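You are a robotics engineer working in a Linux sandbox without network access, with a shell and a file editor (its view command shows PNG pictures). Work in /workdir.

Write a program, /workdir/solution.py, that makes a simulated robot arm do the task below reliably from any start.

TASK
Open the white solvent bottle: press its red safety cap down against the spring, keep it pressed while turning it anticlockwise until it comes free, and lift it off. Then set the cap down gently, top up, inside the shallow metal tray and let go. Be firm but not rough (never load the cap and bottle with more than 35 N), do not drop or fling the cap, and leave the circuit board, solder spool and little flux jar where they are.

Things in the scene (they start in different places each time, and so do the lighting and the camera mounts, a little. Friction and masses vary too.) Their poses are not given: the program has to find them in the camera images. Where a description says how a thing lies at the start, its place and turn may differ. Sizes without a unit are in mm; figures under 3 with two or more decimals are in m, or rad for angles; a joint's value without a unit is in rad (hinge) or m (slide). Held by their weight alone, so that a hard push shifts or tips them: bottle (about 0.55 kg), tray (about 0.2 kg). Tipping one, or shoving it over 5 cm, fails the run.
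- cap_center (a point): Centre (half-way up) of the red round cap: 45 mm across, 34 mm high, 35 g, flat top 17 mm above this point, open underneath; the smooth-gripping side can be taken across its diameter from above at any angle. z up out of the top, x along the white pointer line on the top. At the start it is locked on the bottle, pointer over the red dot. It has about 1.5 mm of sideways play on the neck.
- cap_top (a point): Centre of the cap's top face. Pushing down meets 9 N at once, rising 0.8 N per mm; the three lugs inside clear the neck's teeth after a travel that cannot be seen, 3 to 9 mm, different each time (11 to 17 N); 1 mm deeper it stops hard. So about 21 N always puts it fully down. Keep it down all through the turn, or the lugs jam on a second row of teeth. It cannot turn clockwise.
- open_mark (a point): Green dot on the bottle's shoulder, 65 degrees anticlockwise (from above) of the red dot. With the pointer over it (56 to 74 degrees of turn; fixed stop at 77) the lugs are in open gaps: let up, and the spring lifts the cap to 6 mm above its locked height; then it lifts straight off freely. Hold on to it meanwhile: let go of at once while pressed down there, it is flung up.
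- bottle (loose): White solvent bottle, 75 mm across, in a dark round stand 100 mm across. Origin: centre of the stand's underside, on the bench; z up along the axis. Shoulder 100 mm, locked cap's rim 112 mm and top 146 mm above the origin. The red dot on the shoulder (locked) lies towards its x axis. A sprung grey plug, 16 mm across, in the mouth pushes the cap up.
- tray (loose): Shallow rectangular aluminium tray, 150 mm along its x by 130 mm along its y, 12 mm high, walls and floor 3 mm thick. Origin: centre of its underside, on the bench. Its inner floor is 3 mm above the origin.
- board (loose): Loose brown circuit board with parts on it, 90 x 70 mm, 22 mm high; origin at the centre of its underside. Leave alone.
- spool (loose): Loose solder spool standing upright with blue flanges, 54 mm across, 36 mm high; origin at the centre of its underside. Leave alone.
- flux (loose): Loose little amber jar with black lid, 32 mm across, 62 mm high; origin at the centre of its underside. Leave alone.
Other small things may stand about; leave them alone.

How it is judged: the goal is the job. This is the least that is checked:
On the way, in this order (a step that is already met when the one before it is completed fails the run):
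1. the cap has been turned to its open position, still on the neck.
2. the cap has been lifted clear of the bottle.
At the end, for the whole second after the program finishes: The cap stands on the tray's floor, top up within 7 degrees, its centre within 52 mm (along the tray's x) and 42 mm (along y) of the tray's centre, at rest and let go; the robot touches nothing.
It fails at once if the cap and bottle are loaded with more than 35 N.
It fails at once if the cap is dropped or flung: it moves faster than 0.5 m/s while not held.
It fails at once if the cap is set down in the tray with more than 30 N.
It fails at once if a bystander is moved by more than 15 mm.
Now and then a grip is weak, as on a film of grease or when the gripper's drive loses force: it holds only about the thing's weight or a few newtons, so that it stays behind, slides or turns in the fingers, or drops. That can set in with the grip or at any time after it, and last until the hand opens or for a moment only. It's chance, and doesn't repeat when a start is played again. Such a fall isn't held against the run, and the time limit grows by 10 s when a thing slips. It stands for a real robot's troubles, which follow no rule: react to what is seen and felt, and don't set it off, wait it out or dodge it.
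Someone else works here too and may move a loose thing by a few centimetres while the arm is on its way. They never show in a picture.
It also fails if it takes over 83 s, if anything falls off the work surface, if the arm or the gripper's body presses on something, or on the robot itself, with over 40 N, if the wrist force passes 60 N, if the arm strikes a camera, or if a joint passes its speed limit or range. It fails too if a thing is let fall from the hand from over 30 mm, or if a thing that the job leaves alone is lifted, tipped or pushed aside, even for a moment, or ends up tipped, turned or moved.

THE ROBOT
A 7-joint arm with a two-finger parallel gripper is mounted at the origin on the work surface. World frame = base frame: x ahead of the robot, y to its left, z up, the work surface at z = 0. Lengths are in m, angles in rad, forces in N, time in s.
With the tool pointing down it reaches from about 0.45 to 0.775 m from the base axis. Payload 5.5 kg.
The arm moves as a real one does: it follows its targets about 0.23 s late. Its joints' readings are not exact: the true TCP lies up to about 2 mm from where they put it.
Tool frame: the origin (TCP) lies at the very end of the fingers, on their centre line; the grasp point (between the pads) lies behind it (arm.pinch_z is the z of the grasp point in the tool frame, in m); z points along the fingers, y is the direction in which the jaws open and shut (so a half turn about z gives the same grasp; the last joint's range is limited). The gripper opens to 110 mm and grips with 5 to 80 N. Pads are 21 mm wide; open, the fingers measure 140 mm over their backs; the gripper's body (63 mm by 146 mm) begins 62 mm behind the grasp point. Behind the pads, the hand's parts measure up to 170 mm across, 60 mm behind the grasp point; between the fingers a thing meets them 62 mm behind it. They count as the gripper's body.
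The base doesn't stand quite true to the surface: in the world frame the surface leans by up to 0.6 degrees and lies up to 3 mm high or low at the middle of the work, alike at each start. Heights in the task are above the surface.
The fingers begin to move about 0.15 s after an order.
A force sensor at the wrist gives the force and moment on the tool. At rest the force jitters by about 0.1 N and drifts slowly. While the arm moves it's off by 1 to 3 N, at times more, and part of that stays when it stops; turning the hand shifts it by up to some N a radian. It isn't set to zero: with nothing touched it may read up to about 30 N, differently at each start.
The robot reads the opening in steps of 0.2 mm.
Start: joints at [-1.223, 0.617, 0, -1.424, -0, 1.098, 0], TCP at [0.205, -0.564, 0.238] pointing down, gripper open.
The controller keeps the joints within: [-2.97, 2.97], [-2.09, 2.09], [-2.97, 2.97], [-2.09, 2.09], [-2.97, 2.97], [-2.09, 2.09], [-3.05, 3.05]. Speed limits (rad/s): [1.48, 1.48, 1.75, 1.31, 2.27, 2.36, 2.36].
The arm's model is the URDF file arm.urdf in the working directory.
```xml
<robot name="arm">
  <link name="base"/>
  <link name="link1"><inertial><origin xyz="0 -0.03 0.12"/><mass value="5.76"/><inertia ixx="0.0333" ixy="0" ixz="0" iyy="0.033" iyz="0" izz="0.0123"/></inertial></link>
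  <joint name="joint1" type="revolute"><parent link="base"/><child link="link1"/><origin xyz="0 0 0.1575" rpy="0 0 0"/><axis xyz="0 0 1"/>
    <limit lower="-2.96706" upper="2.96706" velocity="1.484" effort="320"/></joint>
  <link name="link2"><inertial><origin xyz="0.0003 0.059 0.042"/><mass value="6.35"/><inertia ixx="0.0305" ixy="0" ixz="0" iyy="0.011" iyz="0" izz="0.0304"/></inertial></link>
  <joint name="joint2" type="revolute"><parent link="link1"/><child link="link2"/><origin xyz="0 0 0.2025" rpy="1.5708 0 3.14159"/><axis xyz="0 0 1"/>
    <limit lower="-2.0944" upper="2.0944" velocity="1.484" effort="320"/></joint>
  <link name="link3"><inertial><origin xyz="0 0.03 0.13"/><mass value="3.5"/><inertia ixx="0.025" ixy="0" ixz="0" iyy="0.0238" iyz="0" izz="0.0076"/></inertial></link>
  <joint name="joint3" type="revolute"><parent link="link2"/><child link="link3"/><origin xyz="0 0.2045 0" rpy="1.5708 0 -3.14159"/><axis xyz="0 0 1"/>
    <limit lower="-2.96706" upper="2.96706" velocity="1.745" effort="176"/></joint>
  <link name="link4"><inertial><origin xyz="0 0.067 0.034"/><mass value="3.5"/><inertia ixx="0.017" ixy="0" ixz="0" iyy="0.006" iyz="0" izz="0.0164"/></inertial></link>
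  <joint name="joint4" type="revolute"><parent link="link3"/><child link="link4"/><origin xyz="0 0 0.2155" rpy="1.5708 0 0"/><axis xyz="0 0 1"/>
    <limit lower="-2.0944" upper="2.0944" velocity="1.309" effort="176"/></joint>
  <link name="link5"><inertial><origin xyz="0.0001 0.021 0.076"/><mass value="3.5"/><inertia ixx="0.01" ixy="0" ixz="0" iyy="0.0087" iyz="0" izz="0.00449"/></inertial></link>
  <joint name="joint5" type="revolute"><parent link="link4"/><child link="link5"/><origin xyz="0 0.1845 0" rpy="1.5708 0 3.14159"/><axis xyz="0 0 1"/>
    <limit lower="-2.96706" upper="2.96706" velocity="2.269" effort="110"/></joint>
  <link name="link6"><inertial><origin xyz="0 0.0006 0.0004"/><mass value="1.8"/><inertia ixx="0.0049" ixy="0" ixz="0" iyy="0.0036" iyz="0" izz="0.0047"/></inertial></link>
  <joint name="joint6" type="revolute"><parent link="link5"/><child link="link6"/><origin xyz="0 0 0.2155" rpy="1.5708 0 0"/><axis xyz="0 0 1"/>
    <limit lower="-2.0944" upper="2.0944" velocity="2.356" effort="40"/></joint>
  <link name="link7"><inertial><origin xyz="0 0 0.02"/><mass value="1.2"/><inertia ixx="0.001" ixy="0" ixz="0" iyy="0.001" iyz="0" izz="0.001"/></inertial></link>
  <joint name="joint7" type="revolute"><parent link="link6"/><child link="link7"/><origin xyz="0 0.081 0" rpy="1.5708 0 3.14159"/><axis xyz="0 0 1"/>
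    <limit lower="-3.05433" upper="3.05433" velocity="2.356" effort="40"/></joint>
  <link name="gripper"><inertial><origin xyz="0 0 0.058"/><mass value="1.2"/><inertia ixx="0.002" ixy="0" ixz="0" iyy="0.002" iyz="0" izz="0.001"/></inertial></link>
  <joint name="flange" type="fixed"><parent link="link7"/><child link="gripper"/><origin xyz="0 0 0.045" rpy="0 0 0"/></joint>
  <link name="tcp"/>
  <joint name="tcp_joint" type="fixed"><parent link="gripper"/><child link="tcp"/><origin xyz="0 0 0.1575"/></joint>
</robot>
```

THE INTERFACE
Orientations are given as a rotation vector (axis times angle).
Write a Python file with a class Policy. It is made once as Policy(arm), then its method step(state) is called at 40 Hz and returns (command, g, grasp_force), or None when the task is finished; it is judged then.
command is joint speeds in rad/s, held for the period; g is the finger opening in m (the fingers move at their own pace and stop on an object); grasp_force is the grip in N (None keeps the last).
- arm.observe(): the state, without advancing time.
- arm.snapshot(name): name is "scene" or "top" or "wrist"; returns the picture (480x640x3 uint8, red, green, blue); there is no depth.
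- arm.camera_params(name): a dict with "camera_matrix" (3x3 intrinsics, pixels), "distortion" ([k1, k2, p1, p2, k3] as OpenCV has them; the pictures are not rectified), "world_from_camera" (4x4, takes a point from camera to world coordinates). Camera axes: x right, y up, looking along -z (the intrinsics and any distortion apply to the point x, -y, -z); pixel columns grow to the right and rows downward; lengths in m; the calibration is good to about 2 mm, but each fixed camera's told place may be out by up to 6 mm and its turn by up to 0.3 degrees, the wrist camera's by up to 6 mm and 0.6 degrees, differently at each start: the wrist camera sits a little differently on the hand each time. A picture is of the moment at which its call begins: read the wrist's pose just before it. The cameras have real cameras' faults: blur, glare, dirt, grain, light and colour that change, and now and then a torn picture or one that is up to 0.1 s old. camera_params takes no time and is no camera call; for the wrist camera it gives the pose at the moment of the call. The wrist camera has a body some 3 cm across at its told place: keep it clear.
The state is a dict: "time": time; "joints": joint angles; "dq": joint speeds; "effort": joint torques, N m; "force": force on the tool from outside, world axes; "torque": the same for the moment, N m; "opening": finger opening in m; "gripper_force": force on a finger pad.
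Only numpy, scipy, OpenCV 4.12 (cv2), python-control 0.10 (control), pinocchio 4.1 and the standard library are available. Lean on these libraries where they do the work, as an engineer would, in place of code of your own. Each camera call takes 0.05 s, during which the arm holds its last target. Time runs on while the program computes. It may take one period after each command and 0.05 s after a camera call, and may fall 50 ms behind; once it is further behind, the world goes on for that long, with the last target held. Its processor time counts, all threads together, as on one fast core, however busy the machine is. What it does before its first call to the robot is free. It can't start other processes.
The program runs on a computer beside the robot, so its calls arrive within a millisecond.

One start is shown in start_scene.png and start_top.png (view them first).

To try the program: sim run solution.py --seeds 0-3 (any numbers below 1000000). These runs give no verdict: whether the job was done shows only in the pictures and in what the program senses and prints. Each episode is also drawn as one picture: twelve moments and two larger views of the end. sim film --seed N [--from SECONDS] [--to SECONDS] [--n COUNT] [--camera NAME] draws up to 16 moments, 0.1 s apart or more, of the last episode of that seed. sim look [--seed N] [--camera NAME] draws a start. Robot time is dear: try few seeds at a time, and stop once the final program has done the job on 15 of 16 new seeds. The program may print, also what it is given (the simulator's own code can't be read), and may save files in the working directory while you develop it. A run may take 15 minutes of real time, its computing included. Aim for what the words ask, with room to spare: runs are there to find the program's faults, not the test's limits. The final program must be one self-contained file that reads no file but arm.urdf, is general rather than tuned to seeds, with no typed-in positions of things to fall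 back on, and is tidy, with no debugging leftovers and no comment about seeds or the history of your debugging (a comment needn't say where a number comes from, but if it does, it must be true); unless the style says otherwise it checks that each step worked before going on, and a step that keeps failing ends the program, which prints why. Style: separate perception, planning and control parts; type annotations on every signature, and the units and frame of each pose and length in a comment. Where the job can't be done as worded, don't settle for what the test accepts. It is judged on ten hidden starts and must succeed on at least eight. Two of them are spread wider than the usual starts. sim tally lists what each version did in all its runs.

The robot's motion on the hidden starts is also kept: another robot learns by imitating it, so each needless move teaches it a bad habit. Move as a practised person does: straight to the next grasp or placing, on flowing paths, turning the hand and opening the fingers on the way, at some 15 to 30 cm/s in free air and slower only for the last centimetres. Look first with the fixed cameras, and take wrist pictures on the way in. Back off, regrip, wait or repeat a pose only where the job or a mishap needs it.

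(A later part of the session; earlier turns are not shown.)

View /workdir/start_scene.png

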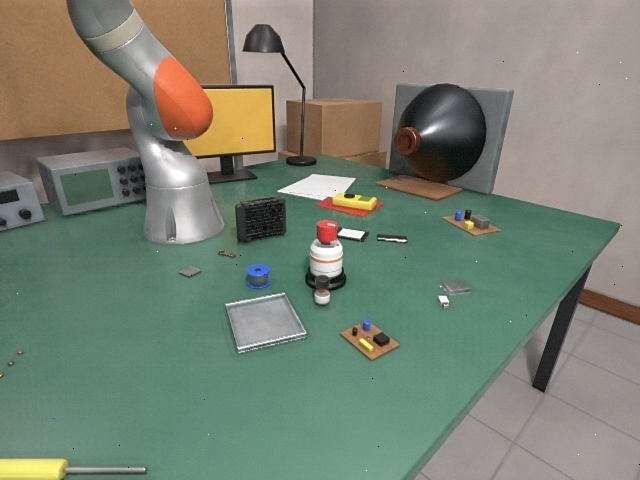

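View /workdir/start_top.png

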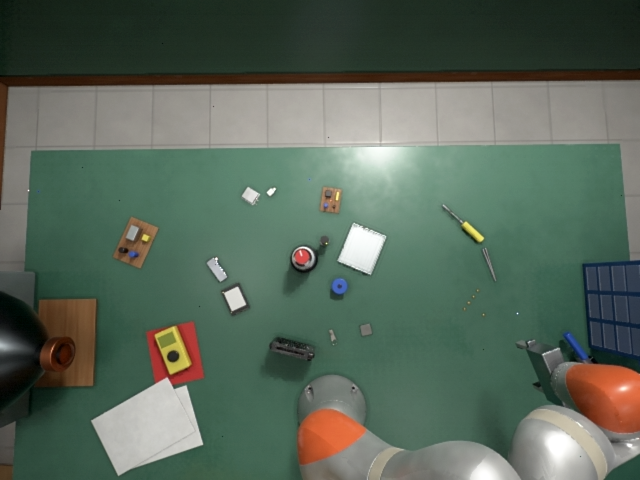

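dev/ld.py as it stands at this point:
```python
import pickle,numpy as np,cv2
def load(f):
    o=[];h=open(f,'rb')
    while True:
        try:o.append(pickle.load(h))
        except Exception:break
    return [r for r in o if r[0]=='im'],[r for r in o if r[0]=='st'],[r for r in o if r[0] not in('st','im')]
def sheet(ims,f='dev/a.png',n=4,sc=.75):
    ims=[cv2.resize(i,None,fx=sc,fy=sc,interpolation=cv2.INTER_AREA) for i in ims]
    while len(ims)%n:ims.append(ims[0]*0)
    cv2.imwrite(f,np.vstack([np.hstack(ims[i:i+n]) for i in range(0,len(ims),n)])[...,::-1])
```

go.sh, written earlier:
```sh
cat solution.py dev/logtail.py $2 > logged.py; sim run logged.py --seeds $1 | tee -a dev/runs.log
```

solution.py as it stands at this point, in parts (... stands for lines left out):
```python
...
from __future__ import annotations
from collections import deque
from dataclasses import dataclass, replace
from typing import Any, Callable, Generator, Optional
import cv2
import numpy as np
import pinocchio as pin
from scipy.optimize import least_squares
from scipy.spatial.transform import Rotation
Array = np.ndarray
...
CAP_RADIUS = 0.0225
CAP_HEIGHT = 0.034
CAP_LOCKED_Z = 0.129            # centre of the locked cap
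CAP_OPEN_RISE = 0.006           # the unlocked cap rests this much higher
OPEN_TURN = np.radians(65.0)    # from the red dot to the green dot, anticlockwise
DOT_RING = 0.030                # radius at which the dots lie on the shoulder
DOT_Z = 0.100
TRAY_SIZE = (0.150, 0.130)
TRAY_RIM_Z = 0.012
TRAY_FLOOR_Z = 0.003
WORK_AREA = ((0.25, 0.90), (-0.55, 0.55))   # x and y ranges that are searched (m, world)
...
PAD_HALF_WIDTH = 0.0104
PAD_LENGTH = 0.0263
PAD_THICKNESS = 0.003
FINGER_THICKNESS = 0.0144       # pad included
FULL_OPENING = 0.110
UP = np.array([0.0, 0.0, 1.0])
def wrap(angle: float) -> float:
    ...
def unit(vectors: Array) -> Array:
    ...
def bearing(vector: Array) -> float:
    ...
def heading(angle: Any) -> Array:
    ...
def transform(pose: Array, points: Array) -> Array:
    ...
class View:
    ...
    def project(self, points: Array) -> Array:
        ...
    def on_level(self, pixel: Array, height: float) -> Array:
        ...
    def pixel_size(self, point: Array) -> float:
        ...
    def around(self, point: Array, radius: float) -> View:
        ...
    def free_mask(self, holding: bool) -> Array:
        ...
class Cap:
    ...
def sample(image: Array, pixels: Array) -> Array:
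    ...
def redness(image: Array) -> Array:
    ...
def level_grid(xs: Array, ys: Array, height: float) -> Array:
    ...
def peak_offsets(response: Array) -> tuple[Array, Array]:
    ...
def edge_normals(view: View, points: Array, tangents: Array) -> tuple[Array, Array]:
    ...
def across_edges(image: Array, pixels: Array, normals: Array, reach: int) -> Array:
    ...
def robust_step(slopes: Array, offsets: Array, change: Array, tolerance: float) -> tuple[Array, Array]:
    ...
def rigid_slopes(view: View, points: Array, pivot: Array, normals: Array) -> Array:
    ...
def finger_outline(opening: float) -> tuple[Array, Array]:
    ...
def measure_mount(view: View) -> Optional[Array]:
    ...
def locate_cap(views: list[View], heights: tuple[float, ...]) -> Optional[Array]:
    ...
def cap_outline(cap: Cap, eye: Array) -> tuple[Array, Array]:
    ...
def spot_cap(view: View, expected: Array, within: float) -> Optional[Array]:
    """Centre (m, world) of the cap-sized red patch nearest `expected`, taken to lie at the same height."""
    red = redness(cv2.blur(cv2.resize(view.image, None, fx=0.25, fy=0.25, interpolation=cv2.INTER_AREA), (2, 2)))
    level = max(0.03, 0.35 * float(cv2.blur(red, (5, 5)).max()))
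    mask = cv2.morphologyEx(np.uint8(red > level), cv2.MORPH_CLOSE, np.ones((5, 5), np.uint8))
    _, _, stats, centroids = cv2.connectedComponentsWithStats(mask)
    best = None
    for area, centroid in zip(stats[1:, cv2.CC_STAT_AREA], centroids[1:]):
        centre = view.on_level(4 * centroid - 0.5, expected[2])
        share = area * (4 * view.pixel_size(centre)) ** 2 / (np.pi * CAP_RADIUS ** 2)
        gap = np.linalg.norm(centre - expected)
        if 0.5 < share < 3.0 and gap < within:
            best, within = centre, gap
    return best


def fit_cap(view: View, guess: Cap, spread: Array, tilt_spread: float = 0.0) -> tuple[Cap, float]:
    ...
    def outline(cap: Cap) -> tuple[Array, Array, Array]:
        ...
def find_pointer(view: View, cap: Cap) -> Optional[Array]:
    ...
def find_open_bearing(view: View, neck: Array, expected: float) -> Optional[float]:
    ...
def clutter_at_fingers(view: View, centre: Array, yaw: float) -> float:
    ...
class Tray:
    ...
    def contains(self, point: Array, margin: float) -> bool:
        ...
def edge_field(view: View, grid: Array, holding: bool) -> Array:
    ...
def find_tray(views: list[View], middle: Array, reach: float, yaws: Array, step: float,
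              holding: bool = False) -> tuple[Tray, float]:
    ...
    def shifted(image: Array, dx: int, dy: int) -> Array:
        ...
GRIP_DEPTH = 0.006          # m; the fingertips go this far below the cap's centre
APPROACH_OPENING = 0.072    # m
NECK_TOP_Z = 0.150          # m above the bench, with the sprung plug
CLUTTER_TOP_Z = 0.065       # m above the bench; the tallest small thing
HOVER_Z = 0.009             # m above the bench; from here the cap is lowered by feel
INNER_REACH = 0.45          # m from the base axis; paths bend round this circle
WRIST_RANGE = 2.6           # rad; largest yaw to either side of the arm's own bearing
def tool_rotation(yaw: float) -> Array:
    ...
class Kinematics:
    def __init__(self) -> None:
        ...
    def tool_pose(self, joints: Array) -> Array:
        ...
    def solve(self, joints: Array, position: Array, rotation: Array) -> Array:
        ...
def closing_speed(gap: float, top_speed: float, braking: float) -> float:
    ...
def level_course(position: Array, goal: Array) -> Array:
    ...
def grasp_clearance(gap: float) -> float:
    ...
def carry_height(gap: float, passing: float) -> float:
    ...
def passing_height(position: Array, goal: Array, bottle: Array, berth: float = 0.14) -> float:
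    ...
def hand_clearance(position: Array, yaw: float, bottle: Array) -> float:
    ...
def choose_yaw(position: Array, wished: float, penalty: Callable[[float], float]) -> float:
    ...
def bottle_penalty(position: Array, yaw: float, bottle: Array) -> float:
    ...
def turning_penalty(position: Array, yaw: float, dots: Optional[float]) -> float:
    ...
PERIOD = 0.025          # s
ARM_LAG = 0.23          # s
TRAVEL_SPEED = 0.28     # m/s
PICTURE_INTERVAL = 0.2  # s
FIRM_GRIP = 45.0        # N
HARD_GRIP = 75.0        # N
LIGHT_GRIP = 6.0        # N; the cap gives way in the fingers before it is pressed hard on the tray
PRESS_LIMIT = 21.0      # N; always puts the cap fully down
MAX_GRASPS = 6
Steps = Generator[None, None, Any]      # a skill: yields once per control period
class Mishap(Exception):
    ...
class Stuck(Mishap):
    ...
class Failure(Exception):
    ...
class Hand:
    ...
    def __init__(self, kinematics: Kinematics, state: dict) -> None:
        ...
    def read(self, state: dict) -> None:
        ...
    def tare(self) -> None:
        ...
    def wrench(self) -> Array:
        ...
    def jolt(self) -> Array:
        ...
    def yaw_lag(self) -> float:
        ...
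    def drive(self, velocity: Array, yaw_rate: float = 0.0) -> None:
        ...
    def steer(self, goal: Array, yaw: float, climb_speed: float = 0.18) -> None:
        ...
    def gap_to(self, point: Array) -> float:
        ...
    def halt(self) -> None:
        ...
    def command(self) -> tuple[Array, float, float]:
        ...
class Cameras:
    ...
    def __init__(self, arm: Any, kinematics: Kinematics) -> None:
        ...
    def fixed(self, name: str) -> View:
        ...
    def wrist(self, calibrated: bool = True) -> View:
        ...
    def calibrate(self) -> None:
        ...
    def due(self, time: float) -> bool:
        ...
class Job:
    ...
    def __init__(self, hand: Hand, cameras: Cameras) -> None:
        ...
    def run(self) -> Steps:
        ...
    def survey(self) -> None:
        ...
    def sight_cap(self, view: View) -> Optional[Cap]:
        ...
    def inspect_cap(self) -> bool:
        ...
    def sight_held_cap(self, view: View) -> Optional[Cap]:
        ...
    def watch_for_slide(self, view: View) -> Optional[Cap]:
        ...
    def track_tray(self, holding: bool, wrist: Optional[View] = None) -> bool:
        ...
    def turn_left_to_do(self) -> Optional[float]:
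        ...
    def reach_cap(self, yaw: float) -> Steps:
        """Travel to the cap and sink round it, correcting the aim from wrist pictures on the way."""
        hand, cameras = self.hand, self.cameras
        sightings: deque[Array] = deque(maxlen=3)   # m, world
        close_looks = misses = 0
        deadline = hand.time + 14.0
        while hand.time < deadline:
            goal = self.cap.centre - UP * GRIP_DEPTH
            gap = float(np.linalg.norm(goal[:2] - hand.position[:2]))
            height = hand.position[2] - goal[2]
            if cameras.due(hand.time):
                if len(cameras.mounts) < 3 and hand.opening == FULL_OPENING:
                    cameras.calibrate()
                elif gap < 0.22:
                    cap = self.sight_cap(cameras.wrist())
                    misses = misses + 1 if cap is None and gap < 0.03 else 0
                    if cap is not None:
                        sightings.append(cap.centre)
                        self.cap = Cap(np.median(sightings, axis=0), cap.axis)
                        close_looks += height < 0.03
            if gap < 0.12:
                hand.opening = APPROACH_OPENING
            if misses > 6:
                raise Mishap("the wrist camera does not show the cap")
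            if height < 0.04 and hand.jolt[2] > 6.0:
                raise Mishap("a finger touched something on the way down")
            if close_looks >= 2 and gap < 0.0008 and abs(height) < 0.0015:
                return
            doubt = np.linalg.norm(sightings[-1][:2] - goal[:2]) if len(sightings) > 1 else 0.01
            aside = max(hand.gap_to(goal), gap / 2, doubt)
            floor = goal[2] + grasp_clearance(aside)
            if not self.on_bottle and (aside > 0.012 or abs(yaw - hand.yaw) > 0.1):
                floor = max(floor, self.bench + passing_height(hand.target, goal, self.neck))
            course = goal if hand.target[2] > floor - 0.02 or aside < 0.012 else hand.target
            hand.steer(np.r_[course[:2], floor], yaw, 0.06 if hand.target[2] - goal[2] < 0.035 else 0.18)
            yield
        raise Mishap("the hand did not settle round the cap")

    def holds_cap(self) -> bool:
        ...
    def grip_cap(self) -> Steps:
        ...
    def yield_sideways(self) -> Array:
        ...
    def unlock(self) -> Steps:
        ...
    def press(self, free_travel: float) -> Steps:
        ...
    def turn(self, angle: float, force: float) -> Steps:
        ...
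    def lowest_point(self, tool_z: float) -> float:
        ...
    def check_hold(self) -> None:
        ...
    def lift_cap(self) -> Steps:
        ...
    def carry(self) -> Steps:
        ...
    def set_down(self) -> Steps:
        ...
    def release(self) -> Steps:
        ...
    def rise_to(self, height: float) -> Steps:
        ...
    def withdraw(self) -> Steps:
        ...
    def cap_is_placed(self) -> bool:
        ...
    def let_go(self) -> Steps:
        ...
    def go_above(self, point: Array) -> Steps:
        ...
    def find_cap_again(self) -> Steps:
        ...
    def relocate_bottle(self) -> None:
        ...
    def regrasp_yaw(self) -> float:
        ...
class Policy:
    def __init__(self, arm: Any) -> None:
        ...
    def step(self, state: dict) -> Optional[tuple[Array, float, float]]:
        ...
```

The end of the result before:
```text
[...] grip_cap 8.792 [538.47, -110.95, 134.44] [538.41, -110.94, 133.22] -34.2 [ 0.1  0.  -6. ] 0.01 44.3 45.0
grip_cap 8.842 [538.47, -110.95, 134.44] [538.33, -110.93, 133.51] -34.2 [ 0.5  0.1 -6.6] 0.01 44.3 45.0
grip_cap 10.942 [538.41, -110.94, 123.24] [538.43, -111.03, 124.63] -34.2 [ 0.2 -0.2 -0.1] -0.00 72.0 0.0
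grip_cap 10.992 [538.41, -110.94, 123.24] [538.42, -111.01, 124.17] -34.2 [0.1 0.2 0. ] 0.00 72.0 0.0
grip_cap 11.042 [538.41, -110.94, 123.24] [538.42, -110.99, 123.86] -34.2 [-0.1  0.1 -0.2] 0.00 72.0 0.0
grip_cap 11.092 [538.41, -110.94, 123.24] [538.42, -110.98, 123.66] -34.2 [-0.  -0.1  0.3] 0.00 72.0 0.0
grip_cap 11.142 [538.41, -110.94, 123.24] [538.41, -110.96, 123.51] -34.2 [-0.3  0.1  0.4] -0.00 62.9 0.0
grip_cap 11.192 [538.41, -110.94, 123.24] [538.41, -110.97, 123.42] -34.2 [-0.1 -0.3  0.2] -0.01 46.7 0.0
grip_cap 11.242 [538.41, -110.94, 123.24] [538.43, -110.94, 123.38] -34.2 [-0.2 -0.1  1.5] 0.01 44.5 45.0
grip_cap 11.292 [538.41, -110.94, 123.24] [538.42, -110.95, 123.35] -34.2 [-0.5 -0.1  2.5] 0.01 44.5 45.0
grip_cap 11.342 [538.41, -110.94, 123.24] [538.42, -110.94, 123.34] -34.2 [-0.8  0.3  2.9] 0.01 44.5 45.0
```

```bash
cd /workdir; sim film --seed 9 --from 18.7 --to 20.2 --n 8 --camera scene; python3 -c "
import sys;sys.path.insert(0,'dev')
from ld import *
I,S,_=load('dev/r400600.pkl');J=[i for i in I if i[3]['time']>18.6];print([(i[1],round(i[3]['time'],1)) for i in J])
sheet([i[5] for i in J],n=4,sc=.75)"
```

View /workdir/dev/a.png

```text
picture: /workdir/pics/part_0_9.png
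[('wrist', 18.8), ('scene', 18.8), ('wrist', 19.0), ('wrist', 19.2), ('wrist', 20.0), ('wrist', 21.3), ('wrist', 21.4), ('wrist', 21.4), ('wrist', 21.5), ('top', 21.5), ('scene', 21.6)]
```

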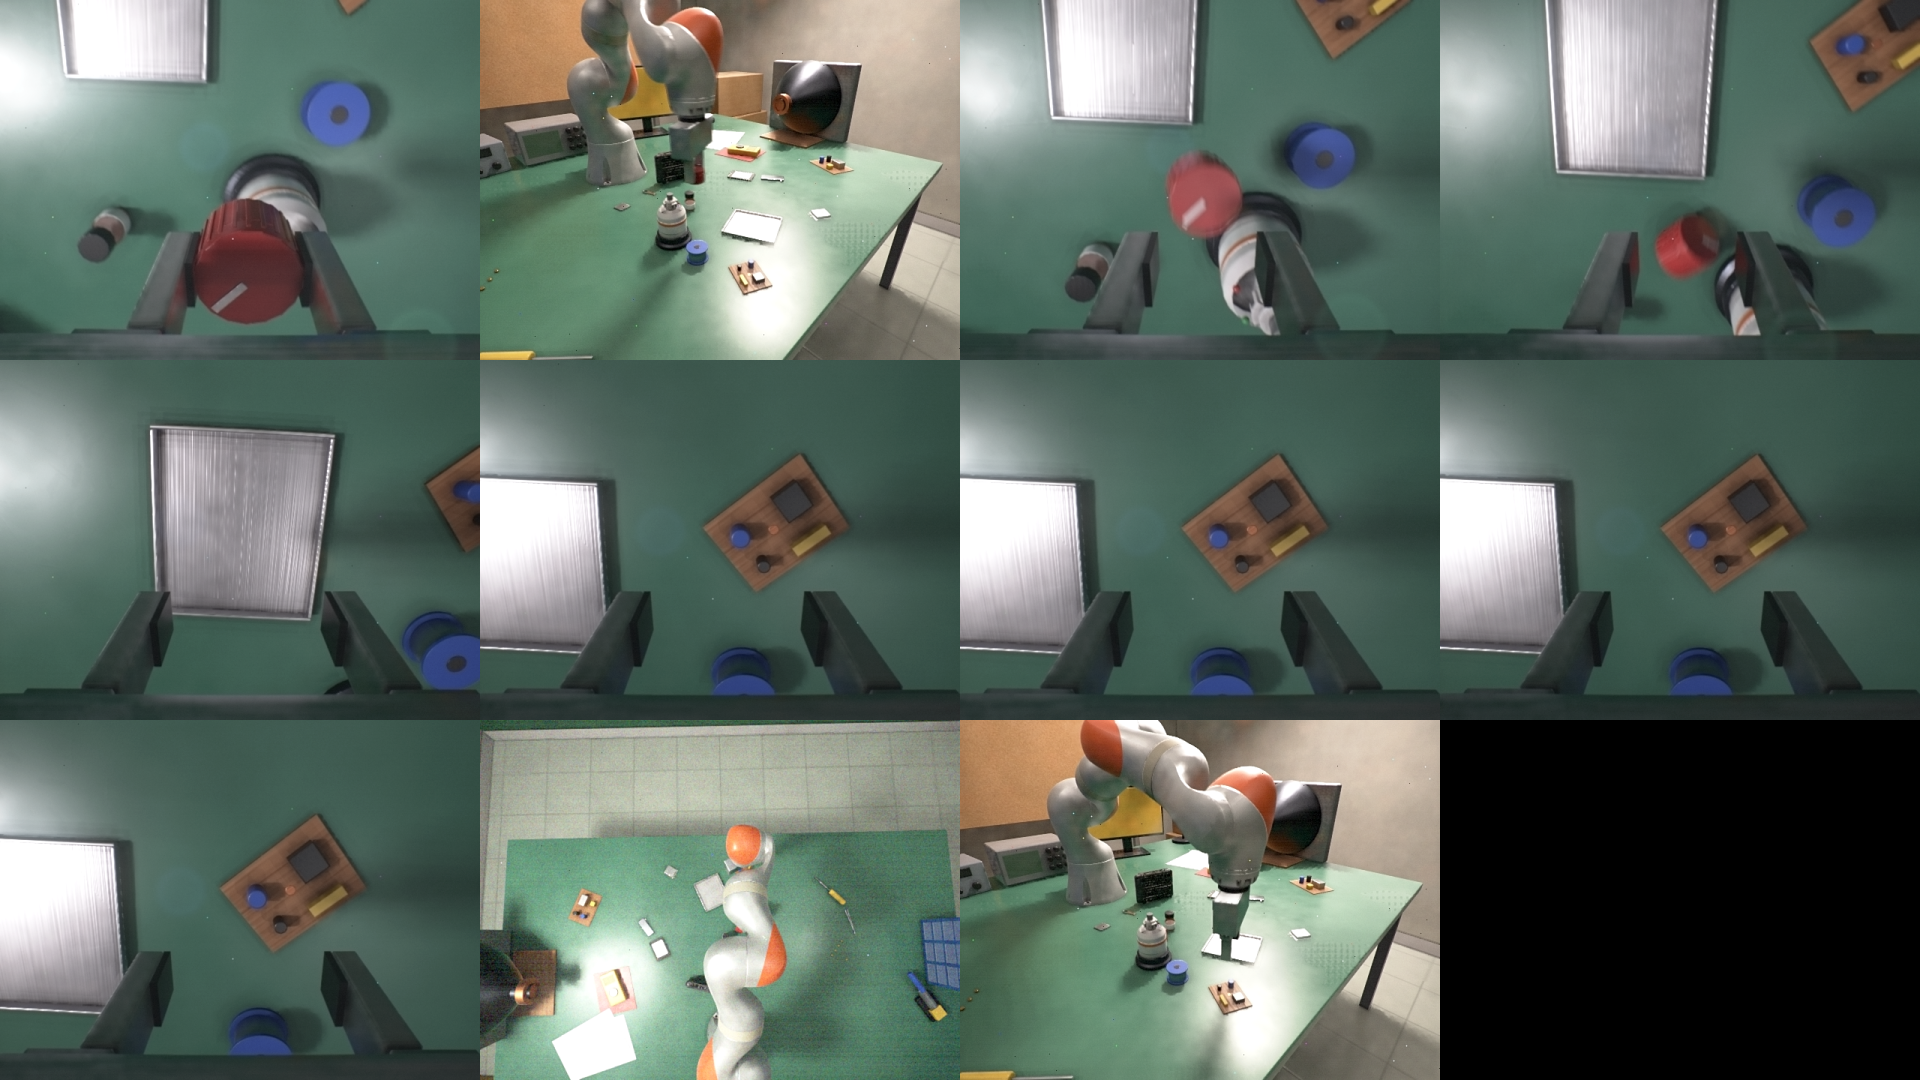

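```bash
cd /workdir; python3 - <<'E'
exec(open('dev/ed.py').read())
rep('''        close_looks = misses = 0
''','''        if hand.gap_to(self.cap.centre) < 0.004:    # a regrasp, with the cap just seen between the fingers
            sightings.extend([self.cap.centre] * 2)
        close_looks = misses = 0
''')
rep('if close_looks >= 2 and gap < 0.0008 and abs(height) < 0.0015:','if close_looks >= 2 and gap < 0.0008 and abs(height) < 0.0012 and abs(hand.target[2] - goal[2]) < 0.001:')
rep('level = max(0.03, 0.35 *','level = max(0.05, 0.35 *')
save()
E
python3 dev/ev.py 367895 131353 781065 203262 232754 27616 250207 656668 | grep -E "end"; bash dev/go.sh 10-19
```

```text
 end [-2.1 -1.5 -0. ] [-0.4 -0.3 -2.2] 0.9605263157894737 True
 end [-0.7 -4.5  0. ] [-0.  -0.1 -2.3] 0.8947368421052632 True
 end [-0.8 -2.3 -0. ] [-0.3 -0.5 -2.2] 1.0 True
 end [-2.5 -0.7 -0. ] [-0.4 -0.  -2. ] 0.9868421052631579 True
 end [-2.  -4.6 -0. ] [ 0.1 -0.2 -1.3] 0.8947368421052632 True
 end [-4.9 -1.1  0. ] [-0.4 -0.2 -1.9] 0.9473684210526315 True
 end [-2.  -4.2  0. ] [ 0.  -0.3 -1.7] 0.9078947368421053 True
 end [-3.  -1.2 -0. ] [ 0.2 -0.  -1.1] 1.0 True
seed 10: ran (16.42 s)
  peaks (forces smoothed over 0.04 s; joint_speed as a share of its limit): {'wrist_N': 19.19, 'joint_speed': 0.46}
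  printed:
    dev/r94857.pkl
    15.1 s: the cap stands in the tray
seed 11: ran (15.87 s)
  peaks (forces smoothed over 0.04 s; joint_speed as a share of its limit): {'wrist_N': 20.86, 'joint_speed': 0.46}
  printed:
    dev/r847003.pkl
    14.5 s: the cap stands in the tray
seed 12: ran (16.6 s, 0.07 s of it while the program computed)
  peaks (forces smoothed over 0.04 s; joint_speed as a share of its limit): {'wrist_N': 20.11, 'joint_speed': 0.38}
  printed:
    dev/r740691.pkl
    15.2 s: the cap stands in the tray
seed 13: ran (16.2 s, 0.05 s of it while the program computed)
  peaks (forces smoothed over 0.04 s; joint_speed as a share of its limit): {'wrist_N': 21.45, 'joint_speed': 0.39}; upsets: ['tray was moved 32 mm at 2.7 s']
  printed:
    dev/r503472.pkl
    14.8 s: the cap stands in the tray
seed 14: ran (14.42 s)
  peaks (forces smoothed over 0.04 s; joint_speed as a share of its limit): {'wrist_N': 16.57, 'joint_speed': 0.38}
  printed:
    dev/r342239.pkl
    13.1 s: the cap stands in the tray
seed 15: ran (17.25 s)
  peaks (forces smoothed over 0.04 s; joint_speed as a share of its limit): {'wrist_N': 20.63, 'joint_speed': 0.46}
  printed:
    dev/r414324.pkl
    15.9 s: the cap stands in the tray
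seed 16: ran (15.07 s)
  peaks (forces smoothed over 0.04 s; joint_speed as a share of its limit): {'wrist_N': 17.75, 'joint_speed': 0.38}; upsets: ['tray was moved 20 mm at 10.1 s']
  printed:
    dev/r997717.pkl
    13.7 s: the cap stands in the tray
seed 17: ran (18.47 s, 0.1 s of it while the program computed)
  peaks (forces smoothed over 0.04 s; joint_speed as a share of its limit): {'wrist_N': 20.55, 'joint_speed': 0.44}
  printed:
    dev/r965803.pkl
    17.1 s: the cap stands in the tray
seed 18: ran (14.0 s)
  peaks (forces smoothed over 0.04 s; joint_speed as a share of its limit): {'wrist_N': 18.71, 'joint_speed': 0.38}; upsets: ['tray was moved 35 mm at 9.1 s']
  printed:
    dev/r574335.pkl
    12.7 s: the cap stands in the tray
seed 19: ran (15.15 s, 0.05 s of it while the program computed)
  peaks (forces smoothed over 0.04 s; joint_speed as a share of its limit): {'wrist_N': 20.93, 'joint_speed': 0.42}
  printed:
    dev/r267831.pkl
    13.8 s: the cap stands in the tray
seed 10 drawn, picture: /workdir/pics/film_23_10.png
seed 11 drawn, picture: /workdir/pics/film_23_11.png
seed 12 drawn, picture: /workdir/pics/film_23_12.png
seed 13 drawn, picture: /workdir/pics/film_23_13.png
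seed 14 drawn, picture: /workdir/pics/film_23_14.png
seed 15 drawn, picture: /workdir/pics/film_23_15.png
seed 16 drawn, picture: /workdir/pics/film_23_16.png
seed 17 drawn, picture: /workdir/pics/film_23_17.png
seed 18 drawn, picture: /workdir/pics/film_23_18.png
seed 19 drawn, picture: /workdir/pics/film_23_19.png
10 run
```

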